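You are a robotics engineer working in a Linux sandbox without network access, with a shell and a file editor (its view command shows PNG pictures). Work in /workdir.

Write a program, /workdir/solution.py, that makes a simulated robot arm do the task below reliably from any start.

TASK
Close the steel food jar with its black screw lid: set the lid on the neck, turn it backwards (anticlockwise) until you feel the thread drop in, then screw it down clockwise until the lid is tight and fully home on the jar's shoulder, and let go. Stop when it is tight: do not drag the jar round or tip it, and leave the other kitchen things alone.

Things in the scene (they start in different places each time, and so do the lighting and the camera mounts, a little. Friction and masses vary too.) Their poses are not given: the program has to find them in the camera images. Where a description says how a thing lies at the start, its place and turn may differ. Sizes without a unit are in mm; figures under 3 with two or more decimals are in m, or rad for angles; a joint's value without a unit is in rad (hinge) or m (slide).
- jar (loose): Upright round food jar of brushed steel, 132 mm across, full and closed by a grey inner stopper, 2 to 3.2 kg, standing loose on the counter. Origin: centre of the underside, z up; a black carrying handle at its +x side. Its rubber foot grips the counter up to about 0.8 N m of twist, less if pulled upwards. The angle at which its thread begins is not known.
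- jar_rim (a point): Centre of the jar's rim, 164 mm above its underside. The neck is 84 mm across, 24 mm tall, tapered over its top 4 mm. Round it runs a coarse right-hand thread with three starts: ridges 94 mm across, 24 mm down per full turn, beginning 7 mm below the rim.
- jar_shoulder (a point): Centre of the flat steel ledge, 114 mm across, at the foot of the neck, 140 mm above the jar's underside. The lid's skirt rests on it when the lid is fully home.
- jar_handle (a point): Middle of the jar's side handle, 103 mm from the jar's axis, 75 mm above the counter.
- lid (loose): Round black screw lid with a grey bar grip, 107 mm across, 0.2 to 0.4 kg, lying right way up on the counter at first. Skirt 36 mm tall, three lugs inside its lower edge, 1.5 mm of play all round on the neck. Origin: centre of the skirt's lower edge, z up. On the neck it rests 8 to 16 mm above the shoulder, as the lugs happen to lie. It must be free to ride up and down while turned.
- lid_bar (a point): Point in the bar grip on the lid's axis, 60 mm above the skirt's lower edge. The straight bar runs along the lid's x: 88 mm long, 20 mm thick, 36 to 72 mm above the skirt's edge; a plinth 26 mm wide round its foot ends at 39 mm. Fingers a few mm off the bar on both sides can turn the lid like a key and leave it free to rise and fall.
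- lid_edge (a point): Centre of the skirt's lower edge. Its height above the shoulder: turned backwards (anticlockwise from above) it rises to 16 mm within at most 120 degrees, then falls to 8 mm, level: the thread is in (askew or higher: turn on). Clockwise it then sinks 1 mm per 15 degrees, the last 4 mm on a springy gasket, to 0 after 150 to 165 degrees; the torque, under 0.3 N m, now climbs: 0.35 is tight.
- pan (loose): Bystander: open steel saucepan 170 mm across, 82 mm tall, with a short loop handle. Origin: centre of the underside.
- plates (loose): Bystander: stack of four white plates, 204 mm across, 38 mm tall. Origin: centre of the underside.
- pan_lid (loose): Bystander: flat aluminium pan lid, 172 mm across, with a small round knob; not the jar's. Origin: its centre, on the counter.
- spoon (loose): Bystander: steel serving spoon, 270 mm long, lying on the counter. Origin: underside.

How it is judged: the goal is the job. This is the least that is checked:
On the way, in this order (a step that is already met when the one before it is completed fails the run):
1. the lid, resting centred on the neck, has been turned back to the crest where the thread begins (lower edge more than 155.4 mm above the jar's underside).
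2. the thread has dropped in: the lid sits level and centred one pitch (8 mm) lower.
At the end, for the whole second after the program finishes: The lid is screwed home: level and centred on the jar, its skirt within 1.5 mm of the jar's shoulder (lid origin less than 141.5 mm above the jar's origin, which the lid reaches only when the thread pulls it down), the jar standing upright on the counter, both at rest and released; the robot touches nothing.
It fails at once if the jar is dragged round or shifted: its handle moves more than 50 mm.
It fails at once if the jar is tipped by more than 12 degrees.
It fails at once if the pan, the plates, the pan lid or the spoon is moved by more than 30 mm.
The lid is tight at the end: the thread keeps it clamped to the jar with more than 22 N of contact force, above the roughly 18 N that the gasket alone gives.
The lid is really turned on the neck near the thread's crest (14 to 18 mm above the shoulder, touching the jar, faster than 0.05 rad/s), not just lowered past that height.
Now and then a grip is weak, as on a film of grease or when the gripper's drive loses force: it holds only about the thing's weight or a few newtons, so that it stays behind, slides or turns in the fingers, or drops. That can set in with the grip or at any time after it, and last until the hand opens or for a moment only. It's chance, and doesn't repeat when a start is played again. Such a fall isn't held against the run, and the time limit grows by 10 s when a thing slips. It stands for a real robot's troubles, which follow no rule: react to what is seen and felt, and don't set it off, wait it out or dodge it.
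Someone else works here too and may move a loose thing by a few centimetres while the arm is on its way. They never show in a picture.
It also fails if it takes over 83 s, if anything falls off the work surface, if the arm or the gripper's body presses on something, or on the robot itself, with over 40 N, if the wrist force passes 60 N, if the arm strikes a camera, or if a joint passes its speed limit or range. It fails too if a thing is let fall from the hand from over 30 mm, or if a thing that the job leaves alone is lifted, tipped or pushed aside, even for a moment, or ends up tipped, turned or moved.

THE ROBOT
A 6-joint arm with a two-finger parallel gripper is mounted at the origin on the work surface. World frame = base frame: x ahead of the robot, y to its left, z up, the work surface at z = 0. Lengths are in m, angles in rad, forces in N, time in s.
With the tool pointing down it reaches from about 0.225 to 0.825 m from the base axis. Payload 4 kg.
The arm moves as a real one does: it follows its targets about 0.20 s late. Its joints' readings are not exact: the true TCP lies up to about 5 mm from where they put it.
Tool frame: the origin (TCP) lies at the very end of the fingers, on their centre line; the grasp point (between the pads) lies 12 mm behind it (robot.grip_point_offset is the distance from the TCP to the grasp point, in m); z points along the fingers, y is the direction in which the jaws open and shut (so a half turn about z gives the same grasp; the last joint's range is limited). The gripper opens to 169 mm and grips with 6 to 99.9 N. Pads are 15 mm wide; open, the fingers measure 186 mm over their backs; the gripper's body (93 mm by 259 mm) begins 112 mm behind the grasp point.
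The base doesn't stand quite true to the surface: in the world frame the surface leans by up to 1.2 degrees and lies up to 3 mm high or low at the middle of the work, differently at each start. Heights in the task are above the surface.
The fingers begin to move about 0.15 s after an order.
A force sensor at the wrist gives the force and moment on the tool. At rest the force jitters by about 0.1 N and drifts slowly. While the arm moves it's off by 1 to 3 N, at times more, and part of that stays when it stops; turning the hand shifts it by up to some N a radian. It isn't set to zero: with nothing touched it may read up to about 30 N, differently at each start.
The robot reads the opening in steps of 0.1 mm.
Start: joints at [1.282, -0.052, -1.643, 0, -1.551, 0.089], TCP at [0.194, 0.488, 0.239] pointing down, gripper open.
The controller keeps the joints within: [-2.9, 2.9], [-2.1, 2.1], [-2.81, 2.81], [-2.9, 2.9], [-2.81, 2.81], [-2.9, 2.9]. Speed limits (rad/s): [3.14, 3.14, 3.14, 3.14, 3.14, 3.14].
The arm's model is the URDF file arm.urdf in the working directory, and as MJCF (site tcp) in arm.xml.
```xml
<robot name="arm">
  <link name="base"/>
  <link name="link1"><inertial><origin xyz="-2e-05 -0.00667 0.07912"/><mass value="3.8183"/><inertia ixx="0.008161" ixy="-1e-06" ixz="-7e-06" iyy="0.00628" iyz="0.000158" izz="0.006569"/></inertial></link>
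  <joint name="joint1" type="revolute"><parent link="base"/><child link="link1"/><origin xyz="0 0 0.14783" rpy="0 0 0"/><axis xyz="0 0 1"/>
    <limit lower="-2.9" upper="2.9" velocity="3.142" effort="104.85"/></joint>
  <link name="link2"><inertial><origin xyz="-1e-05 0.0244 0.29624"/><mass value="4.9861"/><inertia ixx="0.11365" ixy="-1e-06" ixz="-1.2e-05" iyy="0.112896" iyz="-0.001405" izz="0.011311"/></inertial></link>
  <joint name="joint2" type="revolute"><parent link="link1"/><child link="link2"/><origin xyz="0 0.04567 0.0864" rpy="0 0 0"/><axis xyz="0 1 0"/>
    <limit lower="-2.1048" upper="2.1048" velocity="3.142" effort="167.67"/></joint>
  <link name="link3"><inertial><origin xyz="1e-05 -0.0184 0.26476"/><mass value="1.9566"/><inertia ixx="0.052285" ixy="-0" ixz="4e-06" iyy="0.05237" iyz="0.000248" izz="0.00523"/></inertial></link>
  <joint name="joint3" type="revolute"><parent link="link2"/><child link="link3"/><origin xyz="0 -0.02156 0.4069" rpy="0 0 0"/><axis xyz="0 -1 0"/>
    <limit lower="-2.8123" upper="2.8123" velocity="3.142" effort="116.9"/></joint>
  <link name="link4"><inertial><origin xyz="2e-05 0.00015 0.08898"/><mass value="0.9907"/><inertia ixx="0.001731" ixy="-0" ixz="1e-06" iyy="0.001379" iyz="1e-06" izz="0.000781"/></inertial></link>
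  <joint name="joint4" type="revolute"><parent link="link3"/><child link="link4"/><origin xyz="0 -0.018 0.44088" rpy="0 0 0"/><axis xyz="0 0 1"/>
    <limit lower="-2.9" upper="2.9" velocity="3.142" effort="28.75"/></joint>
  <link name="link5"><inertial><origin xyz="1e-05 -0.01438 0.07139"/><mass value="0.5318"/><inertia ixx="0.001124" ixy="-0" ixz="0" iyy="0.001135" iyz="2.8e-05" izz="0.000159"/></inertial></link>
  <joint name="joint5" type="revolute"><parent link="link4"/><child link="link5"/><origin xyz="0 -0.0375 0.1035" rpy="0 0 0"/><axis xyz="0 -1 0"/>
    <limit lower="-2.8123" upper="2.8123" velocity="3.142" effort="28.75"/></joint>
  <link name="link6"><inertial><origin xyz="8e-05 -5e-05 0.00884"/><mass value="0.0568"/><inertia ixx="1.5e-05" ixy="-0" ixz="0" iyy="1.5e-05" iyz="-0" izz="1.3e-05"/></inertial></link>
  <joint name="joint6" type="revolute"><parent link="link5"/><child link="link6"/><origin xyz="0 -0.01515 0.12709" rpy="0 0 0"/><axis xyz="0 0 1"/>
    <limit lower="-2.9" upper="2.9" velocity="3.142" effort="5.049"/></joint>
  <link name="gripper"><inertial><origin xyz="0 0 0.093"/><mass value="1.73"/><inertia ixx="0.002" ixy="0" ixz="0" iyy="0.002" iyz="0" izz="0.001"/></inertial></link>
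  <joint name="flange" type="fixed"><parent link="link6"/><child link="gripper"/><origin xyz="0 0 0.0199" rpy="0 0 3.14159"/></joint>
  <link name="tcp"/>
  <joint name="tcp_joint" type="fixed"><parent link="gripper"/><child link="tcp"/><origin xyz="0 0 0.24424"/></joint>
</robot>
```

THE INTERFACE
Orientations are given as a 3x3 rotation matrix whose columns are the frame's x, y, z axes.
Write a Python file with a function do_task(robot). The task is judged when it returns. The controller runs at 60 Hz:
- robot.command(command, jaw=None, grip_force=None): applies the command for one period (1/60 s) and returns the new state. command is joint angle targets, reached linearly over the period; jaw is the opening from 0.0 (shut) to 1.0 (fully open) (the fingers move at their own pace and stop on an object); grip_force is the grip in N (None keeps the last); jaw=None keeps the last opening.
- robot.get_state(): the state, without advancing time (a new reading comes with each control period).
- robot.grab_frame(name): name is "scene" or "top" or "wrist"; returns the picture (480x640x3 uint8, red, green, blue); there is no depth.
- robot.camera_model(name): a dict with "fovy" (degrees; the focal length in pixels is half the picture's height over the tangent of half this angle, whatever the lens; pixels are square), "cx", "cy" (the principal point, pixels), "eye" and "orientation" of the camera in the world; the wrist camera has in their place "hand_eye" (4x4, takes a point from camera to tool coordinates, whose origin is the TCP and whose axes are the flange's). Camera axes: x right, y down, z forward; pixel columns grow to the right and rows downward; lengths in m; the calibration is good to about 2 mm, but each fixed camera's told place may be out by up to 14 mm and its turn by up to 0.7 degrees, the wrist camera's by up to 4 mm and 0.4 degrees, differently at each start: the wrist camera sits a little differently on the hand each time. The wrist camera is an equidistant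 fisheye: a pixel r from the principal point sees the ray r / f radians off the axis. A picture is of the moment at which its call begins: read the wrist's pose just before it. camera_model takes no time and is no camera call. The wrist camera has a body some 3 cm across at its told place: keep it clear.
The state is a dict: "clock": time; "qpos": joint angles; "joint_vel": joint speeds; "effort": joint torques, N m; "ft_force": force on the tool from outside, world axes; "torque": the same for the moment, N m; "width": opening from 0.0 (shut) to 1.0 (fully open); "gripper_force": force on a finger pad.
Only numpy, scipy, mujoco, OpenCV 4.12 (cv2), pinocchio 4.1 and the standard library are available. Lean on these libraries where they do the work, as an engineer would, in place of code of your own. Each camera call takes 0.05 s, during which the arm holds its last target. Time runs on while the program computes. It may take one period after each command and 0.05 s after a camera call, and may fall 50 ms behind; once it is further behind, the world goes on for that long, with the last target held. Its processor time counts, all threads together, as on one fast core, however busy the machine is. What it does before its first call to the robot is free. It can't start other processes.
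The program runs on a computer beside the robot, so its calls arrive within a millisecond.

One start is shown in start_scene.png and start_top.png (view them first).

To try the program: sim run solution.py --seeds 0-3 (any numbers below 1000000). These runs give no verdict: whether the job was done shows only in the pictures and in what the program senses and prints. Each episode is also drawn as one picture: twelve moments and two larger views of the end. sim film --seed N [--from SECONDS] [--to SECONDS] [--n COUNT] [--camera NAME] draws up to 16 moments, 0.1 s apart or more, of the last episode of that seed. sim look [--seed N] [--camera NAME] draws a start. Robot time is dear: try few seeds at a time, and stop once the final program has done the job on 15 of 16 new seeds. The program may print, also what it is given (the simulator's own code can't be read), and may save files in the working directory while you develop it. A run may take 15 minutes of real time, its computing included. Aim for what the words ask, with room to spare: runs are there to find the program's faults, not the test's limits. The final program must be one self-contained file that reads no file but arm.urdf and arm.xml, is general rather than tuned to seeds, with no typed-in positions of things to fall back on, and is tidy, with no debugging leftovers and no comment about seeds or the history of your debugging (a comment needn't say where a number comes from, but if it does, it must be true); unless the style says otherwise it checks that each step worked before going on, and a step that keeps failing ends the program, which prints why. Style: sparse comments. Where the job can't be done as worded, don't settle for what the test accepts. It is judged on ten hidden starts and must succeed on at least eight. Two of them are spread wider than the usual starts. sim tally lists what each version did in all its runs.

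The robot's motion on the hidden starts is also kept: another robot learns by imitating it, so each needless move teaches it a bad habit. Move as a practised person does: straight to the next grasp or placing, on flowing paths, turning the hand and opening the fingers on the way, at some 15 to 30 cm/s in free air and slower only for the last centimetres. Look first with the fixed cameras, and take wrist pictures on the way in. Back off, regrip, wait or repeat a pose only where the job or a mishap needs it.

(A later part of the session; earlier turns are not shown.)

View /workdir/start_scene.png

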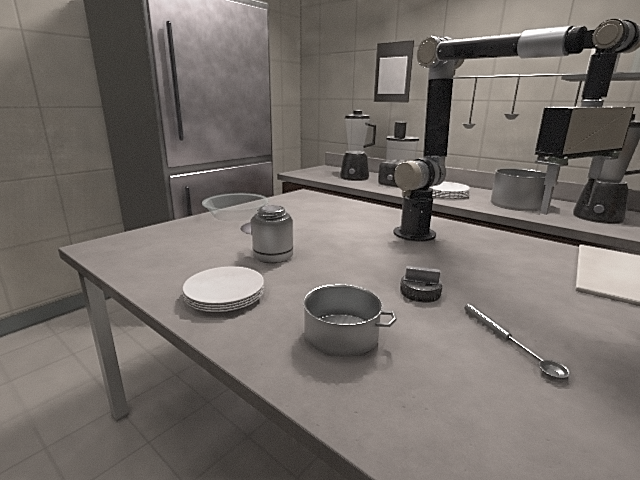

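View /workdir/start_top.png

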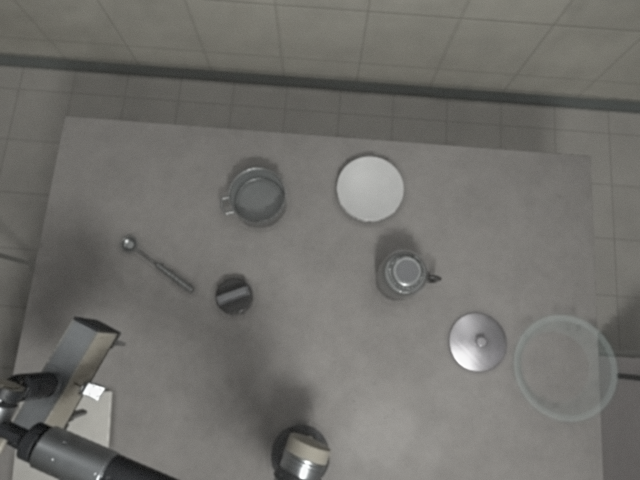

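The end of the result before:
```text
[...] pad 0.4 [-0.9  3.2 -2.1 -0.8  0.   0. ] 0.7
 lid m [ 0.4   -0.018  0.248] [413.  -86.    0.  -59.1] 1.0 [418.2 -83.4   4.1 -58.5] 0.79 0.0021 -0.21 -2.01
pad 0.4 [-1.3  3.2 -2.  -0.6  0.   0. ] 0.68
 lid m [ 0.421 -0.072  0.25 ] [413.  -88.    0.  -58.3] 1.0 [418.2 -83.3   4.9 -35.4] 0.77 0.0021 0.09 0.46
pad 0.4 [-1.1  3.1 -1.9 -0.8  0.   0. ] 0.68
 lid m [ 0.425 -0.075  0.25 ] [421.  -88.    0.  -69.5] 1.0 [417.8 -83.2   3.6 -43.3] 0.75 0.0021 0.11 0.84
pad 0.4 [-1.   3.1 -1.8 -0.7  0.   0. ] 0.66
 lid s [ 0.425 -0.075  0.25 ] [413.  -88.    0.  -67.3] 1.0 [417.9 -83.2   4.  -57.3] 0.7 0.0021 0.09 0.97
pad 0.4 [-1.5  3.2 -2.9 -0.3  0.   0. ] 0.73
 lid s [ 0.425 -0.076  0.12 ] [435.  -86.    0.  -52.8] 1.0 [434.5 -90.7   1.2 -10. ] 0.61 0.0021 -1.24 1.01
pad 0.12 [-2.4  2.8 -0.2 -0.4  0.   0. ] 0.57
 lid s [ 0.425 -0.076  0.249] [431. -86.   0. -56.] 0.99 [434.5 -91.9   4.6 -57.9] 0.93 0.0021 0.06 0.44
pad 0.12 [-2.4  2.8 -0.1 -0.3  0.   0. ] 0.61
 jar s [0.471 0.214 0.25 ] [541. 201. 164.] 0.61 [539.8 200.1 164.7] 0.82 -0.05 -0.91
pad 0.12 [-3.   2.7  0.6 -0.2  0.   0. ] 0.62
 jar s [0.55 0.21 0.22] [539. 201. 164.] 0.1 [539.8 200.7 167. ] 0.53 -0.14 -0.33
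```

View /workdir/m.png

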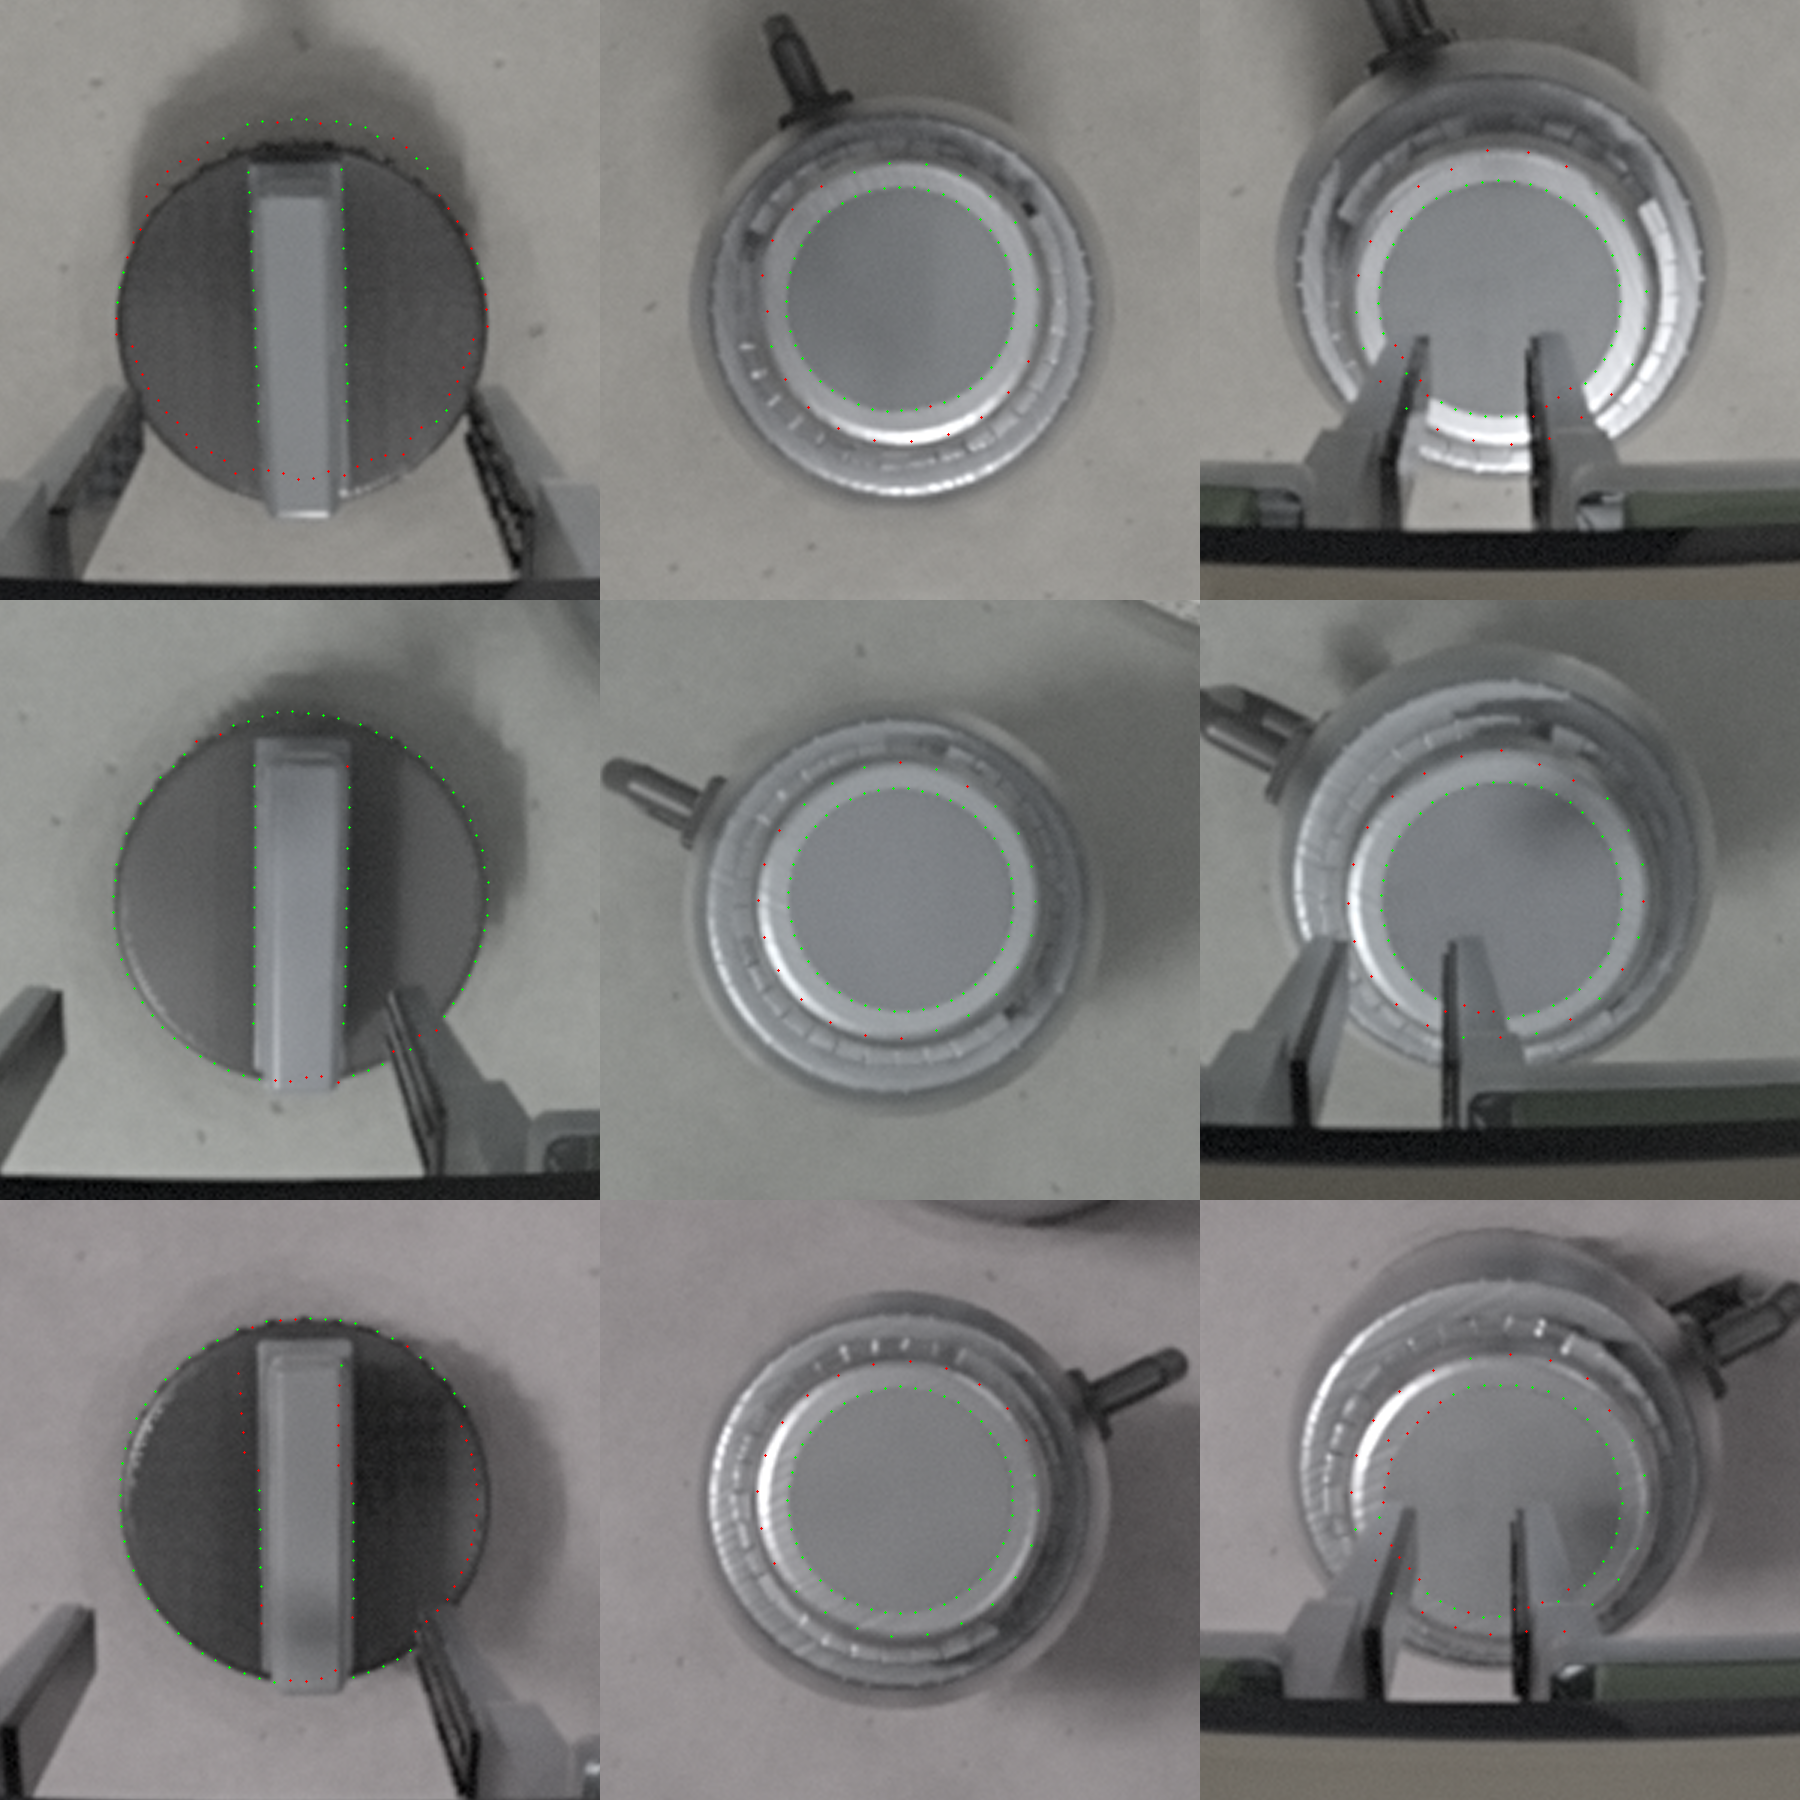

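```bash
cd /workdir; cat > part_vision.py <<'E'
"""Close a screw-top jar: set the lid on, turn it back until the thread drops in, screw it tight."""
import cv2
import mujoco
import numpy as np
from scipy.spatial.transform import Rotation

cv2.setNumThreads(1)

PERIOD = 1 / 60
JAW_SPAN = 0.169
RIM_Z = 0.164
SHOULDER_DEPTH = 0.024
LID_RADIUS = 0.0535
LID_TOP = 0.036
BAR_TOP = 0.072
BAR_WIDTH = 0.020
LEAD = 0.024 / (2 * np.pi)
UP = np.array([0.0, 0.0, 1.0])


class Failure(Exception):
    pass


def spin(yaw):
    c, s = np.cos(yaw), np.sin(yaw)
    return np.array([[c, -s, 0], [s, c, 0], [0, 0, 1.0]])


def nearest_half_turn(yaw, near):
    return yaw + np.pi * np.round((near - yaw) / np.pi)


def rotation(pose):
    """Poses are (x, y, z, yaw, lean about x, lean about y)."""
    return cv2.Rodrigues(np.array([pose[4], pose[5], 0.0]))[0] @ spin(pose[3])


def place(points, pose):
    return points @ rotation(pose).T + pose[:3]


class View:
    """One grey picture together with the camera that took it."""

    def __init__(self, image, model, camera, fisheye):
        self.grey = cv2.cvtColor(image, cv2.COLOR_RGB2GRAY).astype(np.float32) + 12
        self.clear = np.ones(self.grey.shape, np.uint8)
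        self.focal = image.shape[0] / 2 / np.tan(np.radians(model["fovy"]) / 2)
        self.centre = np.array([model["cx"], model["cy"]])
        self.axes, self.eye, self.fisheye = camera[:3, :3], camera[:3, 3], fisheye

    def project(self, points):
        p = (points - self.eye) @ self.axes
        if self.fisheye:
            r = np.hypot(p[..., 0], p[..., 1]) + 1e-12
            scale = np.arctan2(r, p[..., 2]) / r
        else:
            scale = 1 / p[..., 2]
        return self.centre + self.focal * p[..., :2] * scale[..., None]

    def hide(self, points):
        hull = cv2.convexHull(self.project(points).round().astype(np.int32))
        cv2.fillConvexPoly(self.clear, hull, 0)

    def sees(self, pixels):
        pixels = np.atleast_3d(pixels.T).T.astype(np.float32) if pixels.ndim < 3 else pixels.astype(np.float32)
        return cv2.remap(self.clear, pixels, None, cv2.INTER_NEAREST) > 0

    def sample(self, pixels):
        return cv2.remap(self.grey, pixels.astype(np.float32), None, cv2.INTER_LINEAR,
                         borderMode=cv2.BORDER_REPLICATE)


class Plan:
    """Log brightness on a level grid, as if everything in the picture lay at height z."""

    def __init__(self, view, centre, half_size, z, step=0.003):
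        self.xs, self.ys = (c + np.arange(-h, h, step) for c, h in zip(centre, half_size))
        self.step = step
        pixels = view.project(np.stack(np.broadcast_arrays(self.xs[:, None], self.ys, z), -1))
        self.value = cv2.GaussianBlur(np.log(view.sample(pixels)), (0, 0), 0.5)
        self.clear = view.sees(pixels).astype(np.float32)

    def at(self, offset, layer=None):
        move = np.float32([[1, 0, offset[1] / self.step], [0, 1, offset[0] / self.step]])
        return cv2.warpAffine(self.value if layer is None else layer, move, self.value.shape[::-1],
                              flags=cv2.INTER_LINEAR | cv2.WARP_INVERSE_MAP, borderMode=cv2.BORDER_REPLICATE)

    def peak(self, score):
        i, j = np.unravel_index(cv2.GaussianBlur(score, (0, 0), 1.0).argmax(), score.shape)
        return (i, j), [self.xs[i], self.ys[j]]


def directions(count, span=2 * np.pi):
    angles = np.linspace(0, span, count, endpoint=False)
    return np.stack([np.cos(angles), np.sin(angles)], 1)


def spot_jar(view, centre, half_size, z):
    """Search for the bright ring of the rim. Returns the rim's pose and a score up to 1."""
    plan = Plan(view, centre, half_size, z)
    score = 0
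    for d in directions(20):
        inner, ring, outer = (plan.at(r * d) for r in (0.026, 0.0355, 0.044))
        ridge = np.clip(np.minimum(ring - inner, ring - outer), -0.08, 0.08)
        score += ridge * plan.at(0.035 * d, plan.clear) / (20 * 0.08)
    cell, xy = plan.peak(score)
    return np.r_[xy, z, 0, 0, 0], score[cell]


def spot_lid(view, centre, half_size, z):
    """Search for a dark disc with a lighter bar. Returns the lid's pose and a score up to 1."""
    top, bar = (Plan(view, centre, half_size, z + h) for h in (LID_TOP, BAR_TOP))
    disc = sum(np.clip(top.at(0.060 * d) - top.at(0.048 * d), -0.15, 0.15) for d in directions(16)) / (16 * 0.15)
    along, bars = directions(18, np.pi), []
    for d in along:
        side = 0.021 * np.array([-d[1], d[0]])
        ridge = np.clip(bar.value - np.maximum(bar.at(side), bar.at(-side)), -0.2, 0.2)
        bars.append((ridge + bar.at(0.03 * d, ridge) + bar.at(-0.03 * d, ridge)) / 0.6)
    score = (disc + np.max(bars, 0)) / 2
    cell, xy = top.peak(score)
    votes = np.array([max(b[cell], 0) ** 2 for b in bars])
    return np.r_[xy, z, np.angle(votes @ (along @ [1, 1j]) ** 2) / 2, 0, 0], score[cell]


# Edge models are lists of short segments; seen from the camera, the brighter side is on their right.
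def segments(points):
    return np.stack([points[:-1], points[1:]], 1)


def line(start, end, count):
    return segments(np.linspace(start, end, count + 1))


def circle(radius, z, count):
    angles = np.linspace(0, 2 * np.pi, count + 1)
    return segments(np.stack(np.broadcast_arrays(radius * np.cos(angles), radius * np.sin(angles), z), 1))


def flipped(edges):
    return edges[:, ::-1]


def pad_edges(half_gap):
    def outline(y):
        return np.concatenate([line([-0.0075, y, -0.022], [-0.007, y, -0.002], 10),
                               line([-0.005, y, 0], [0.005, y, 0], 8),
                               line([0.007, y, -0.002], [0.0075, y, -0.030], 10)])
    return np.concatenate([outline(-half_gap), flipped(outline(half_gap))])


def lid_edges(view, pose):
    outline, skirt = circle(0.0533, 0.034, 72), circle(0.0533, 0.001, 72)
    radial = outline.mean(1)[:, :2]
    eye = (view.eye - pose[:3]) @ rotation(pose)
    facing = ((eye[:2] - radial) * radial).sum(1) > 0
    outline[facing] = skirt[facing]
    return np.concatenate([outline, line([-0.040, 0.013, 0.038], [0.040, 0.013, 0.038], 16),
                           line([0.040, -0.013, 0.038], [-0.040, -0.013, 0.038], 16)])


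JAR_EDGES = np.concatenate([circle(0.0315, 0, 48), flipped(circle(0.0386, 0, 24))])


def fit_edges(view, edges, guess, spread, reaches=(9, 6, 3, 2)):
    """Pull an edge model on to the picture's edges, searching `reaches` pixels to either side.

    Returns the pose, the share of the visible edges that match, and the share that is visible.
    """
    pose, spread, middles = np.array(guess, float), np.array(spread), edges.mean(1)
    rows = np.arange(len(edges))
    for reach in reaches:
        ends = view.project(place(edges, pose))
        pixels = view.project(place(middles, pose))
        along = ends[:, 1] - ends[:, 0]
        along /= np.linalg.norm(along, axis=1, keepdims=True)
        normal = along[:, ::-1] * [-1, 1]
        visible = view.sees(pixels[None])[0]

        offsets = np.arange(-reach - 1.5, reach + 1.6, 0.5)
        across = pixels[:, None] + offsets[:, None] * normal[:, None]
        profile = sum(view.sample(across + k * along[:, None]) for k in (-1.2, 0, 1.2))
        slope = (profile[:, 4:] - profile[:, :-4]) / profile.mean(1, keepdims=True)
        before, here, after, offsets = slope[:, :-2], slope[:, 1:-1], slope[:, 2:], offsets[3:-3]
        peaks = here * (here >= after) * (here > before)
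        best = (peaks * np.exp(-0.5 * (offsets / reach) ** 2)).argmax(1)
        found = visible & (peaks[rows, best] > 0.025)
        a, b, c = before[rows, best], here[rows, best], after[rows, best]
        gap = offsets[best] + found * 0.25 * (a - c) / np.minimum(a - 2 * b + c, -1e-6)

        jacobian = np.stack([((view.project(place(middles, pose + 1e-3 * nudge)) - pixels) * normal).sum(1) / 1e-3
                             for nudge in np.diag(spread)], 1)
        drift = (pose - guess) / np.maximum(spread, 1e-9)
        step = np.zeros(6)
        for scale in reach * np.array([1, 0.5, 0.3, 0.25]):
            weighted = jacobian.T * found / (1 + ((gap - jacobian @ step) / max(scale, 0.8)) ** 2) ** 2
            step = np.linalg.solve(weighted @ jacobian + np.eye(6), weighted @ gap - drift)
        pose += step * spread
    matched = found & (abs(gap - jacobian @ step) < 1.0)
    return pose, matched.sum() / max(visible.sum(), 1), visible.mean()


E
sed -i 's/        pixels = np.atleast_3d.*\n//' part_vision.py
python - <<'E'
s=open('/workdir/part_vision.py').read()
s=s.replace("""        pixels = np.atleast_3d(pixels.T).T.astype(np.float32) if pixels.ndim < 3 else pixels.astype(np.float32)
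        return cv2.remap(self.clear, pixels, None""","""        return cv2.remap(self.clear, pixels.astype(np.float32), None""")
open('/workdir/part_vision.py','w').write(s)
E
cat > part_arm.py <<'E'
class Arm:
    """The arm with its tool pointing down; `target` is the commanded (x, y, z, yaw) of the TCP."""

    def __init__(self, robot):
        self.model = mujoco.MjModel.from_xml_path("arm.xml")
        self.data = mujoco.MjData(self.model)
        self.robot = robot
        self.state = robot.get_state()
        self.joints = self.state["qpos"].copy()
        self.target = self.pose()
        tool = self.forward(self.joints)[:3, :3]
        self.slant = Rotation.from_matrix(tool @ self.downward(self.target[3]).T).as_rotvec()
        self.jaw, self.grip = JAW_SPAN, 20.0
        self.commanded_at = self.time
        self.loads = [np.r_[self.state["ft_force"], self.state["torque"]]]
        self.wrist = robot.camera_model("wrist")
        self.hand_eye = np.array(self.wrist["hand_eye"])

    @property
    def time(self):
        return self.state["clock"]

    @property
    def gap(self):
        return self.state["width"] * JAW_SPAN

    @property
    def dt(self):
        """Time the next command has to cover; longer than a period after a picture."""
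        return min(self.robot.get_state()["clock"] - self.commanded_at, 0.07) + PERIOD

    @staticmethod
    def downward(yaw):
        return spin(yaw) * [1, -1, -1]

    def forward(self, joints):
        self.data.qpos[:] = joints
        mujoco.mj_kinematics(self.model, self.data)
        frame = np.eye(4)
        frame[:3, :3], frame[:3, 3] = self.data.site_xmat[0].reshape(3, 3), self.data.site_xpos[0]
        return frame

    def pose(self):
        joints = self.state["qpos"]
        frame = self.forward(joints)
        yaw = nearest_half_turn(np.arctan2(frame[1, 0], frame[0, 0]), joints[0] - joints[5])
        return np.r_[frame[:3, 3], yaw]

    def load(self, count=3):
        """Wrist force and moment, averaged over the last readings."""
        return np.mean(self.loads[-count:], 0)

    def step(self):
        self.slant *= 0.9
        tool = Rotation.from_rotvec(self.slant).as_matrix() @ self.downward(self.target[3])
        jacobian = np.zeros((6, 6))
        for _ in range(3):
            frame = self.forward(self.joints)
            mujoco.mj_comPos(self.model, self.data)
            mujoco.mj_jacSite(self.model, self.data, jacobian[:3], jacobian[3:], 0)
            error = np.r_[self.target[:3] - frame[:3, 3], Rotation.from_matrix(tool @ frame[:3, :3].T).as_rotvec()]
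            self.joints += np.clip(np.linalg.solve(jacobian, error), -0.08, 0.08)
        self.state = self.robot.command(self.joints.copy(), self.jaw / JAW_SPAN, self.grip)
        self.commanded_at = self.time
        self.loads.append(np.r_[self.state["ft_force"], self.state["torque"]])

    def hold(self, duration):
        end = self.time + duration
        while self.time < end:
            self.step()

    def halt(self):
        """Stop where the arm is, not at the target it lags behind."""
        self.target = self.pose()

    def fixed_view(self, name):
        model, camera = self.robot.camera_model(name), np.eye(4)
        camera[:3, :3], camera[:3, 3] = model["orientation"], model["eye"]
        return View(self.robot.grab_frame(name), model, camera, False)

    def calibrate_wrist(self):
        """Correct the wrist camera's place by where it sees the open finger pads."""
        view = View(self.robot.grab_frame("wrist"), self.wrist, self.hand_eye, True)
        pads, match, _ = fit_edges(view, pad_edges(self.gap / 2), np.zeros(6), [0.003, 0.003, 0.003, 0.004, 0, 0])
        if match > 0.6:
            error = np.eye(4)
            error[:3, :3], error[:3, 3] = rotation(pads), pads[:3]
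            self.hand_eye = np.linalg.solve(error, self.hand_eye)

    def wrist_view(self):
        self.state = self.robot.get_state()
        tool = self.forward(self.state["qpos"])
        view = View(self.robot.grab_frame("wrist"), self.wrist, tool @ self.hand_eye, True)
        view.clear[305:] = 0
        for side in (-1, 1):
            finger = np.array([[x, side * (self.gap / 2 + y), z] for x in (-0.009, 0.009)
                               for y, z in ((-0.001, 0.001), (0.009, 0.001), (-0.001, -0.06), (0.02, -0.06))])
            view.hide(finger @ tool[:3, :3].T + tool[:3, 3])
        return view


class Path:
    """Straight lines through `corners`, rounded at each inner corner over the given length."""

    def __init__(self, corners, rounding):
        points, u = [corners[0]], np.linspace(0, 1, 25)[:, None]
        for before, corner, after, length in zip(corners, corners[1:], corners[2:], rounding):
            entry, leave = (corner + (p - corner) * min(1, length / (np.linalg.norm(p - corner) + 1e-9))
                            for p in (points[-1], after))
            points += list((1 - u) ** 2 * entry + 2 * u * (1 - u) * corner + u ** 2 * leave)
        self.points = np.array(points + [corners[-1]])
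        self.marks = np.r_[0, np.cumsum(np.linalg.norm(np.diff(self.points, axis=0), axis=1) + 1e-9)]
        self.length = self.marks[-1]

    def at(self, distance):
        return np.array([np.interp(distance, self.marks, axis) for axis in self.points.T])


def ease(u):
    u = np.clip(u, 0, 1)
    return u * u * (3 - 2 * u)


def travel(arm, path, yaw, goal=None, end_speed=0.0, ready=None, gate=0.0, turn=(0.0, 0.75)):
    """Step along a path, yielding after each command.

    `goal()` gives the latest wish for the end pose; the path is bent towards it. The last `gate`
    metres are entered only once `ready()` holds and that bend is done.
    """
    start_yaw, end = arm.target[3], np.r_[path.points[-1], yaw]
    turning = (turn[1] - turn[0]) * path.length
    cruise = min(0.27, 1.1 * turning / (abs(yaw - start_yaw) + 1e-6))
    distance, speed, bend, bend_rate = 0.0, 0.0, np.zeros(4), np.zeros(4)
    while True:
        for _ in range(round(arm.dt / PERIOD)):
            error = (goal() - end if goal else 0) - bend
            bend_rate += np.clip(64 * error - 16 * bend_rate, *np.outer([-1, 1], [0.8, 0.8, 0.8, 6])) * PERIOD
            bend += bend_rate * PERIOD
            left = path.length - distance
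            limit = min(cruise, np.sqrt(end_speed ** 2 + 0.8 * left), 0.03 + 2.5 * left)
            if ready and not (ready() and np.linalg.norm(error[:2]) < 0.004):
                limit = min(limit, np.sqrt(0.8 * max(left - gate, 0)))
            speed += np.clip(limit - speed, -1.2 * PERIOD, 0.6 * PERIOD)
            distance = min(distance + speed * PERIOD, path.length)
        progress = ease((distance - turn[0] * path.length) / turning)
        arm.target = np.r_[path.at(distance), start_yaw + (yaw - start_yaw) * progress] + bend
        arm.step()
        yield path.length - distance
        if distance >= path.length:
            return


E
cat > part_exp.py <<'E'
def track_lid(view, guess, search=True):
    spread=[0.01,0.01,0.008,0.2,0,0]
    pose,m,vis=fit_edges(view, lid_edges(view,guess), guess, spread)
    if search and m<0.7 and vis>0.4:
        g,sc=spot_lid(view,guess[:2],(0.12,0.12),guess[2]); g[3]=nearest_half_turn(g[3],guess[3])
        p2,m2,v2=fit_edges(view, lid_edges(view,g), g, spread)
        if m2>m: pose,m,vis=p2,m2,v2
    return pose,m,vis
def f(x,k=1e3): return np.round(np.asarray(x)*k,1)
def do_task(robot):
    np.set_printoptions(suppress=True,linewidth=160)
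    arm=Arm(robot); top=arm.fixed_view('top'); 
    jar,_=spot_jar(top,(0.5,0),(0.33,0.58),RIM_Z); lid,_=spot_lid(top,(0.5,0),(0.33,0.58),0)
    arm.calibrate_wrist()
    pyaw=np.arctan2(jar[1],jar[0])+0.15
    lid[3]=nearest_half_turn(lid[3],(pyaw+arm.target[3])/2)
    G=0.048; arm.jaw=0.07
    end=lid[:3]+G*UP
    path=Path([arm.target[:3],np.r_[lid[:2],0.23],end],[0.13])
    last=0;seen=False
    for left in travel(arm,path,lid[3],lambda:lid[:4]+[0,0,G,0],ready=lambda:seen,gate=0.045):
        if left<0.3 and arm.time>last+0.2:
            last=arm.time; v=arm.wrist_view(); p,m,vis=track_lid(v,lid); print('lid %.2f'%arm.time,f(arm.pose()),f(p[:4]),round(m,2),round(vis,2))
            if m>0.65 and vis>0.5: lid=p;seen=True
    arm.hold(0.2); arm.jaw=0; arm.hold(0.7); print('gap',arm.gap,arm.state['gripper_force'])
    def inhand(p):
        h=arm.pose(); return np.r_[spin(-h[3])@(p[:3]-h[:3]),p[3]-h[3],0,0]
    def world(p):
        h=arm.pose(); return np.r_[spin(h[3])@p[:3]+h[:3],p[3]+h[3],0,0]
    held=np.array([0,0,-G,0,0,0])
    def goal(): return np.r_[jar[:3]+0.004*UP-spin(pyaw)@held[:3],pyaw]
    H=RIM_Z+G+0.04
    path=Path([arm.target[:3],np.r_[arm.target[:2],H],np.r_[jar[:2],H],goal()[:3]],[0.1,0.035])
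    for left in travel(arm,path,pyaw,goal,end_speed=0.02,turn=(0.08,0.7)):
        if arm.time>last+0.15:
            last=arm.time; v=arm.wrist_view(); p,m,vis=track_lid(v,world(held),False)
            if m>0.6: held=inhand(p)
            print('held %.2f'%arm.time,f(arm.pose()),f(held[:4]),round(m,2),round(vis,2),end=' ')
            v.hide(place(np.concatenate([circle(0.056,z,24)[:,0] for z in (0,LID_TOP)]),world(held)))
            if np.linalg.norm(arm.pose()[:2]-jar[:2])<0.22:
                g,sc=spot_jar(v,jar[:2],(0.11,0.11),jar[2])
                p,m,vis=fit_edges(v,JAR_EDGES,g,[.01,.01,.006,0,0,0]); print('jar',f(p[:3]),round(sc,2),round(m,2),round(vis,2),end='')
                if m>0.65 and vis>0.6: jar=p
            print()
    tare=None
    while arm.target[2]>goal()[2]-0.035:
        arm.target[2]-=0.02*arm.dt; arm.step()
        if tare is None and arm.pose()[2]<goal()[2]+0.002: tare=arm.load(6)
        if tare is not None and (arm.load()-tare)[2]>3: break
    arm.target[2]=arm.pose()[2]; print('contact %.2f'%arm.time,f(world(held)[:3]-jar[:3]))
    arm.jaw=0.025; arm.grip=60; arm.hold(0.5); y0=arm.target[3]; tare=arm.load(6)
    def look():
        nonlocal held,last
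        last=arm.time; v=arm.wrist_view(); p,m,vis=track_lid(v,world(held),False)
        if m>0.5: held=inhand(p)
        print('%.2f hand %.1f'%(arm.time,np.degrees(arm.pose()[3]-y0)),'lid %.1f'%np.degrees(p[3]-y0),f(p[:3]-jar[:3]),f(held[:3]),round(m,2),(arm.load()-tare).round(2),round(arm.gap*1e3,1))
    look()
    while arm.target[3]<y0+2.55:
        d=0.8*arm.dt; arm.target[3]+=d; arm.target[2]+=LEAD*d*(arm.target[3]>y0+0.2); arm.step()
        if arm.time>last+0.2: look()
    arm.hold(0.4); look(); arm.target[2]+=-G-held[2]-0.002 if 0 else 0
    while arm.joints[5]<2.87 and abs((arm.load()-tare)[5])<0.5:
        d=(0.8 if abs((arm.load(10)-tare)[5])<0.15 else 0.25)*arm.dt; arm.target[3]-=d; arm.target[2]-=LEAD*d; arm.step()
        if arm.time>last+0.3: look()
    arm.halt(); arm.hold(0.3); look(); arm.jaw=0.05; arm.hold(0.4); look()
    for _ in travel(arm,Path([arm.target[:3],arm.target[:3]+0.07*UP],[]),arm.target[3]): pass
E
cat > wrap.py <<'E'

_task=do_task
def do_task(robot):
    import pickle,hashlib
    log=[];fr=[]
    class P:
        def __getattr__(s,n): return getattr(robot,n)
        def command(s,q,jaw=None,g=None):
            st=robot.command(q,jaw,g); log.append((q,jaw,g,st)); return st
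        def grab_frame(s,n):
            st=robot.get_state(); im=robot.grab_frame(n); fr.append((n,st,im)); return im
    try: _task(P())
    finally:
        m={n:robot.camera_model(n) for n in('top','scene','wrist')}
        h=hashlib.md5(str(m['top']['eye']).encode()).hexdigest()[:4]; print('log',h)
        pickle.dump(dict(log=log,fr=fr,m=m),open('data/r_%s.pkl'%h,'wb'))
E
cat part_vision.py part_arm.py part_exp.py wrap.py > dev.py; sim run dev.py --seeds 0-0
```

```text
seed 0: ran (22.45 s, 0.13 s of it while the program computed)
  peaks (forces smoothed over 0.04 s; joint_speed as a share of its limit): {'wrist_N': 12.12, 'joint_speed': 0.68}
  printed:
    lid 2.53 [ 402.6  -31.1  231.9 1830.1] [ 485.  -232.     0.  1888.3] 0.0 0.0
    lid 2.75 [ 422.6  -83.5  231.6 1864.2] [ 485.  -232.     0.  1888.3] 0.0 0.0
    lid 2.97 [ 444.7 -136.6  227.3 1882.4] [ 483.8 -235.4    0.2 1902. ] 0.95 0.38
    lid 3.18 [ 464.4 -186.6  205.8 1882.6] [ 483.7 -235.2   -0.7 1901.2] 0.93 0.69
    lid 3.40 [ 479.5 -220.3  164.5 1884.1] [ 484.1 -235.6   -1.6 1911.5] 0.83 0.98
    lid 3.62 [ 483.1 -233.3  116.8 1891.3] [ 484.3 -235.    -1.2 1908.5] 0.82 0.85
    lid 3.83 [ 483.4 -235.8   83.  1900.9] [ 484.6 -234.8   -1.5 1906.2] 0.92 0.69
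    lid 4.05 [ 484.4 -234.4   62.1 1908.4] [ 484.6 -234.4   -2.6 1899.6] 0.73 0.62
    gap 0.019835610361958838 19.99388962984085
    held 5.08 [ 485.  -234.6   46.4 1906.3] [  0.1   0.4 -47.7   5.5] 0.8 0.58 
    held 5.25 [ 484.9 -234.6   46.4 1906.3] [  0.2   0.4 -47.8   1.8] 0.77 0.58 
    held 5.42 [ 480.2 -233.3   52.2 1904.8] [  0.1   0.6 -47.7  -3.5] 0.8 0.58 
    held 5.58 [ 484.2 -234.9   78.1 1902. ] [ -0.1   0.5 -47.9  -1.3] 0.78 0.58 
    held 5.75 [ 485.  -235.3  114.5 1858. ] [ -0.1   0.4 -47.9  -0.1] 0.77 0.58 
    held 5.92 [ 484.9 -235.1  154.5 1730.2] [ -0.1   0.4 -47.8  -1.6] 0.78 0.58 
    held 6.08 [ 485.3 -228.3  193.8 1526.3] [ -0.1   0.4 -47.9  -1.3] 0.77 0.58 
    held 6.25 [ 487.1 -205.9  225.8 1278.4] [  0.1   0.4 -47.8  70.3] 0.67 0.58 
    held 6.42 [ 489.6 -171.   243.9 1014.6] [  0.1   0.4 -47.8  66.2] 0.66 0.57 
    held 6.58 [ 493.3 -130.8  252.1  767.7] [  0.2   0.5 -47.9   4.1] 0.85 0.58 
    held 6.75 [495.5 -90.5 253.4 564. ] [  0.2   0.6 -47.6   0.1] 0.85 0.58 jar [498.6 122.  159.6] 0.82 0.99 1.0
    held 6.92 [497.8 -48.8 253.5 437.6] [  0.1   0.7 -47.4  -2.8] 0.85 0.58 jar [498.6 121.5 159.3] 0.84 1.0 1.0
    held 7.08 [497.8  -9.2 252.2 390.9] [  0.1   0.7 -47.3  -5. ] 0.85 0.58 jar [498.9 120.3 160.1] 0.8 0.94 1.0
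    held 7.25 [496.7  32.2 250.9 385.8] [  0.2   0.7 -47.3  -4.1] 0.87 0.58 jar [499.3 119.2 161. ] 0.55 0.87 0.75
    held 7.42 [496.5  69.3 248.4 382.9] [  0.2   0.7 -47.4  -3.2] 0.78 0.58 jar [499.6 118.2 162.1] 0.41 0.81 0.43
    held 7.58 [498.4  96.3 244.3 382.6] [ -0.    0.7 -47.4  -3.3] 0.81 0.57 jar [507.9 132.8 161.6] 0.25 0.38 0.33
    held 7.75 [500.4 111.4 236.1 384.2] [  0.2   0.7 -47.2  -3.2] 0.8 0.58 jar [525.1 107.7 161. ] 0.16 0.5 0.17
    held 7.92 [500.  116.5 224.6 385.3] [  0.3   0.6 -47.3  -1.5] 0.8 0.58 jar [525.2 108.7 160.9] 0.16 0.64 0.19
    contact 8.80 [ 0.4 -0.2 -7.8]
    9.30 hand 0.0 lid -0.8 [ 0.2 -0.5 -7.8] [ -0.1   0.4 -46.8] 0.78 [ 0.1   0.01 -0.    0.   -0.   -0.  ] 25.0
    9.52 hand 2.4 lid -0.7 [ 0.4 -0.5 -7.9] [  0.4   0.3 -46.9] 0.75 [-0.34  0.14  0.1  -0.01 -0.01 -0.01] 25.0
    9.73 hand 10.7 lid -0.6 [ 0.4 -0.6 -7.7] [  0.5   0.  -46.7] 0.75 [-0.43  0.38 -0.19  0.02 -0.01 -0.01] 25.0
    9.95 hand 20.2 lid 1.6 [ 0.9 -0.8 -7.8] [  1.7   0.2 -46.9] 0.64 [-1.04  1.09  1.56  0.03 -0.02 -0.09] 25.0
    10.15 hand 29.3 lid 10.7 [ 1.  -0.6 -7.2] [  1.8   0.1 -46.8] 0.62 [-0.61  1.39  3.    0.05 -0.05 -0.14] 25.1
    10.37 hand 39.3 lid 20.7 [ 0.7 -0.6 -6.7] [  1.6   0.  -47. ] 0.68 [-1.2   0.44  3.51  0.03 -0.08 -0.14] 25.1
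    10.57 hand 48.4 lid 30.2 [ 0.7 -1.  -5.9] [  1.6  -0.1 -46.8] 0.63 [-1.52  0.84  4.49  0.03 -0.11 -0.15] 25.1
    10.78 hand 58.3 lid 41.1 [ 0.8 -1.8 -3.7] [  0.7  -0.4 -45.2] 0.65 [-2.6   0.33  4.62  0.04 -0.16 -0.15] 25.1
    11.00 hand 68.2 lid 50.0 [ 1.1 -1.1 -4.6] [  1.5  -0.3 -46.8] 0.76 [-0.95 -0.45  3.52 -0.26 -0.5  -0.17] 25.1
    11.22 hand 78.2 lid 60.0 [ 0.7 -1.1 -3.9] [  1.5  -0.4 -46.7] 0.79 [-3.29  1.24  3.52  0.06 -0.26 -0.15] 25.1
    11.42 hand 87.3 lid 68.8 [ 1.2 -1.2 -3.4] [  1.3  -0.5 -46.8] 0.84 [-0.72 -1.1   2.9  -0.18 -0.83 -0.18] 25.1
    11.63 hand 97.3 lid 78.8 [ 1.1 -1.3 -2.8] [  1.1  -0.4 -46.9] 0.86 [-2.38 -0.02  4.29  0.11 -0.55 -0.14] 25.1
    11.85 hand 107.2 lid 88.3 [ 1.1 -1.4 -2.2] [  1.   -0.5 -47. ] 0.92 [-1.85 -0.46  3.48  0.15 -0.8  -0.16] 25.1
    12.05 hand 116.5 lid 103.6 [ 0.8 -1.8 -9.1] [ -0.4  -1.1 -53.8] 0.87 [-5.33 -0.78 -1.86  0.13  0.01 -0.  ] 25.0
    12.27 hand 126.3 lid 108.5 [ 0.7 -2.4 -8.6] [ -0.1  -0.5 -53.7] 0.83 [-2.85 -0.48  0.76  0.19 -0.49 -0.09] 25.1
    12.48 hand 136.3 lid 118.8 [ 1.4 -1.9 -8. ] [ -0.9  -0.3 -53.7] 0.76 [-3.78 -0.25  1.21  0.18 -0.45 -0.07] 25.1
    12.97 hand 148.5 lid 131.5 [ 1.1 -2.3 -7. ] [ -1.   -0.3 -53.8] 0.81 [-3.44 -2.22 -1.1   0.05 -0.32 -0.01] 25.1
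    13.28 hand 143.3 lid 131.9 [ 1.5 -2.1 -7.3] [ -2.7   1.3 -55.3] 0.74 [-5.32 -1.6  -0.34  0.03  0.08  0.04] 25.0
    13.60 hand 129.6 lid 131.8 [ 1.1 -2.  -7.2] [ -3.    1.3 -55.2] 0.77 [-5.25 -0.57 -0.38  0.17  0.1   0.03] 25.0
    13.92 hand 115.0 lid 131.7 [ 1.  -1.8 -7.2] [ -1.5  -0.2 -55.2] 0.85 [-5.14 -2.13 -0.02 -0.05  0.02  0.02] 25.0
    14.23 hand 100.6 lid 117.8 [ 1.3 -1.3 -8. ] [ -2.   -0.1 -55.6] 0.92 [-3.79  0.12 -1.8   0.05 -0.11  0.03] 25.0
    14.55 hand 86.1 lid 103.6 [ 0.8 -1.4 -9. ] [ -1.7  -0.2 -55.7] 0.97 [-3.08  0.87 -1.53  0.05 -0.1   0.01] 25.0
    14.87 hand 71.6 lid 89.6 [ 0.8 -1.  -9.3] [ -1.9  -0.5 -55.3] 0.9 [-2.77  0.84 -1.81  0.03 -0.26  0.02] 25.0
    15.18 hand 57.1 lid 82.5 [  0.8  -0.9 -10.8] [ -1.2  -0.6 -56. ] 0.64 [-1.83  1.7  -1.15  0.03 -0.29  0.02] 25.1
    15.50 hand 42.5 lid 66.2 [  0.3  -0.8 -11.5] [ -1.   -0.5 -55.8] 0.62 [-1.13  1.05 -1.11  0.07 -0.2   0.01] 25.0
    15.82 hand 28.0 lid 51.6 [ -0.1  -1.4 -12.3] [ -1.3  -0.4 -55.7] 0.65 [ 0.02  1.21 -1.7   0.03 -0.21  0.01] 25.0
    16.13 hand 13.5 lid 36.8 [ -0.6  -0.6 -13.1] [ -1.5  -0.4 -55.7] 0.67 [ 0.93  0.21 -1.14 -0.06 -0.27  0.03] 25.0
    16.45 hand -1.0 lid 22.2 [ -0.3  -0.6 -13.9] [ -1.4  -0.2 -55.9] 0.63 [ 0.65 -1.13 -0.   -0.09 -0.37  0.05] 25.0
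    16.77 hand -15.6 lid 7.0 [ -0.4  -0.2 -14.2] [ -1.6   0.3 -55.4] 0.67 [ 1.96 -1.09  0.68 -0.2  -0.46  0.07] 25.1
    17.08 hand -30.1 lid -7.4 [ -0.2   0.4 -14.9] [ -1.9   0.4 -55.6] 0.63 [ 3.09 -2.91  2.2  -0.27 -0.6   0.11] 25.1
    17.40 hand -44.6 lid -21.0 [  0.7   0.9 -15.8] [ -1.8   0.4 -55.8] 0.66 [ 4.01 -3.85  1.26 -0.47 -0.91  0.17] 25.1
    17.72 hand -53.1 lid -29.5 [  1.1   1.1 -16.5] [ -2.    0.5 -56.1] 0.65 [ 3.69 -3.95  1.79 -0.48 -0.95  0.19] 25.1
    18.03 hand -58.9 lid -35.7 [  0.7   0.7 -17.6] [ -1.9   0.6 -55.9] 0.65 [ 3.5  -3.65  6.23 -0.33 -0.87  0.2 ] 25.1
    18.35 hand -66.1 lid -42.4 [  1.3   0.6 -17.7] [ -2.    0.6 -55.9] 0.68 [ 4.07 -4.12  7.63 -0.3  -0.89  0.19] 25.1
    18.67 hand -70.9 lid -47.2 [  1.2   0.5 -17.9] [ -2.2   0.6 -55.9] 0.61 [ 3.02 -4.15  7.9  -0.31 -0.71  0.2 ] 25.1
    18.98 hand -75.4 lid -51.9 [  1.1   0.4 -18. ] [ -2.3   0.5 -55.9] 0.65 [ 1.7  -4.75  9.44 -0.39 -0.33  0.21] 25.1
    19.30 hand -79.9 lid -56.1 [  0.9   0.9 -18.2] [ -2.8   0.5 -55.9] 0.6 [ 0.59 -4.82 11.11 -0.35 -0.18  0.36] 25.2
    19.70 hand -81.2 lid -56.9 [  1.3   0.5 -18.1] [ -2.3   0.5 -55.9] 0.66 [ 2.15 -5.05  5.28 -0.44 -0.5   0.41] 25.2
    20.10 hand -81.1 lid -57.1 [  1.1   0.7 -17.3] [  0.1   1.2 -53.9] 0.56 [-0.41 -3.71 -0.31 -0.04  0.14  0.07] 48.9
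    log 13be
seed 0 drawn, picture: /workdir/pics/film_25_0.png
1 run
```

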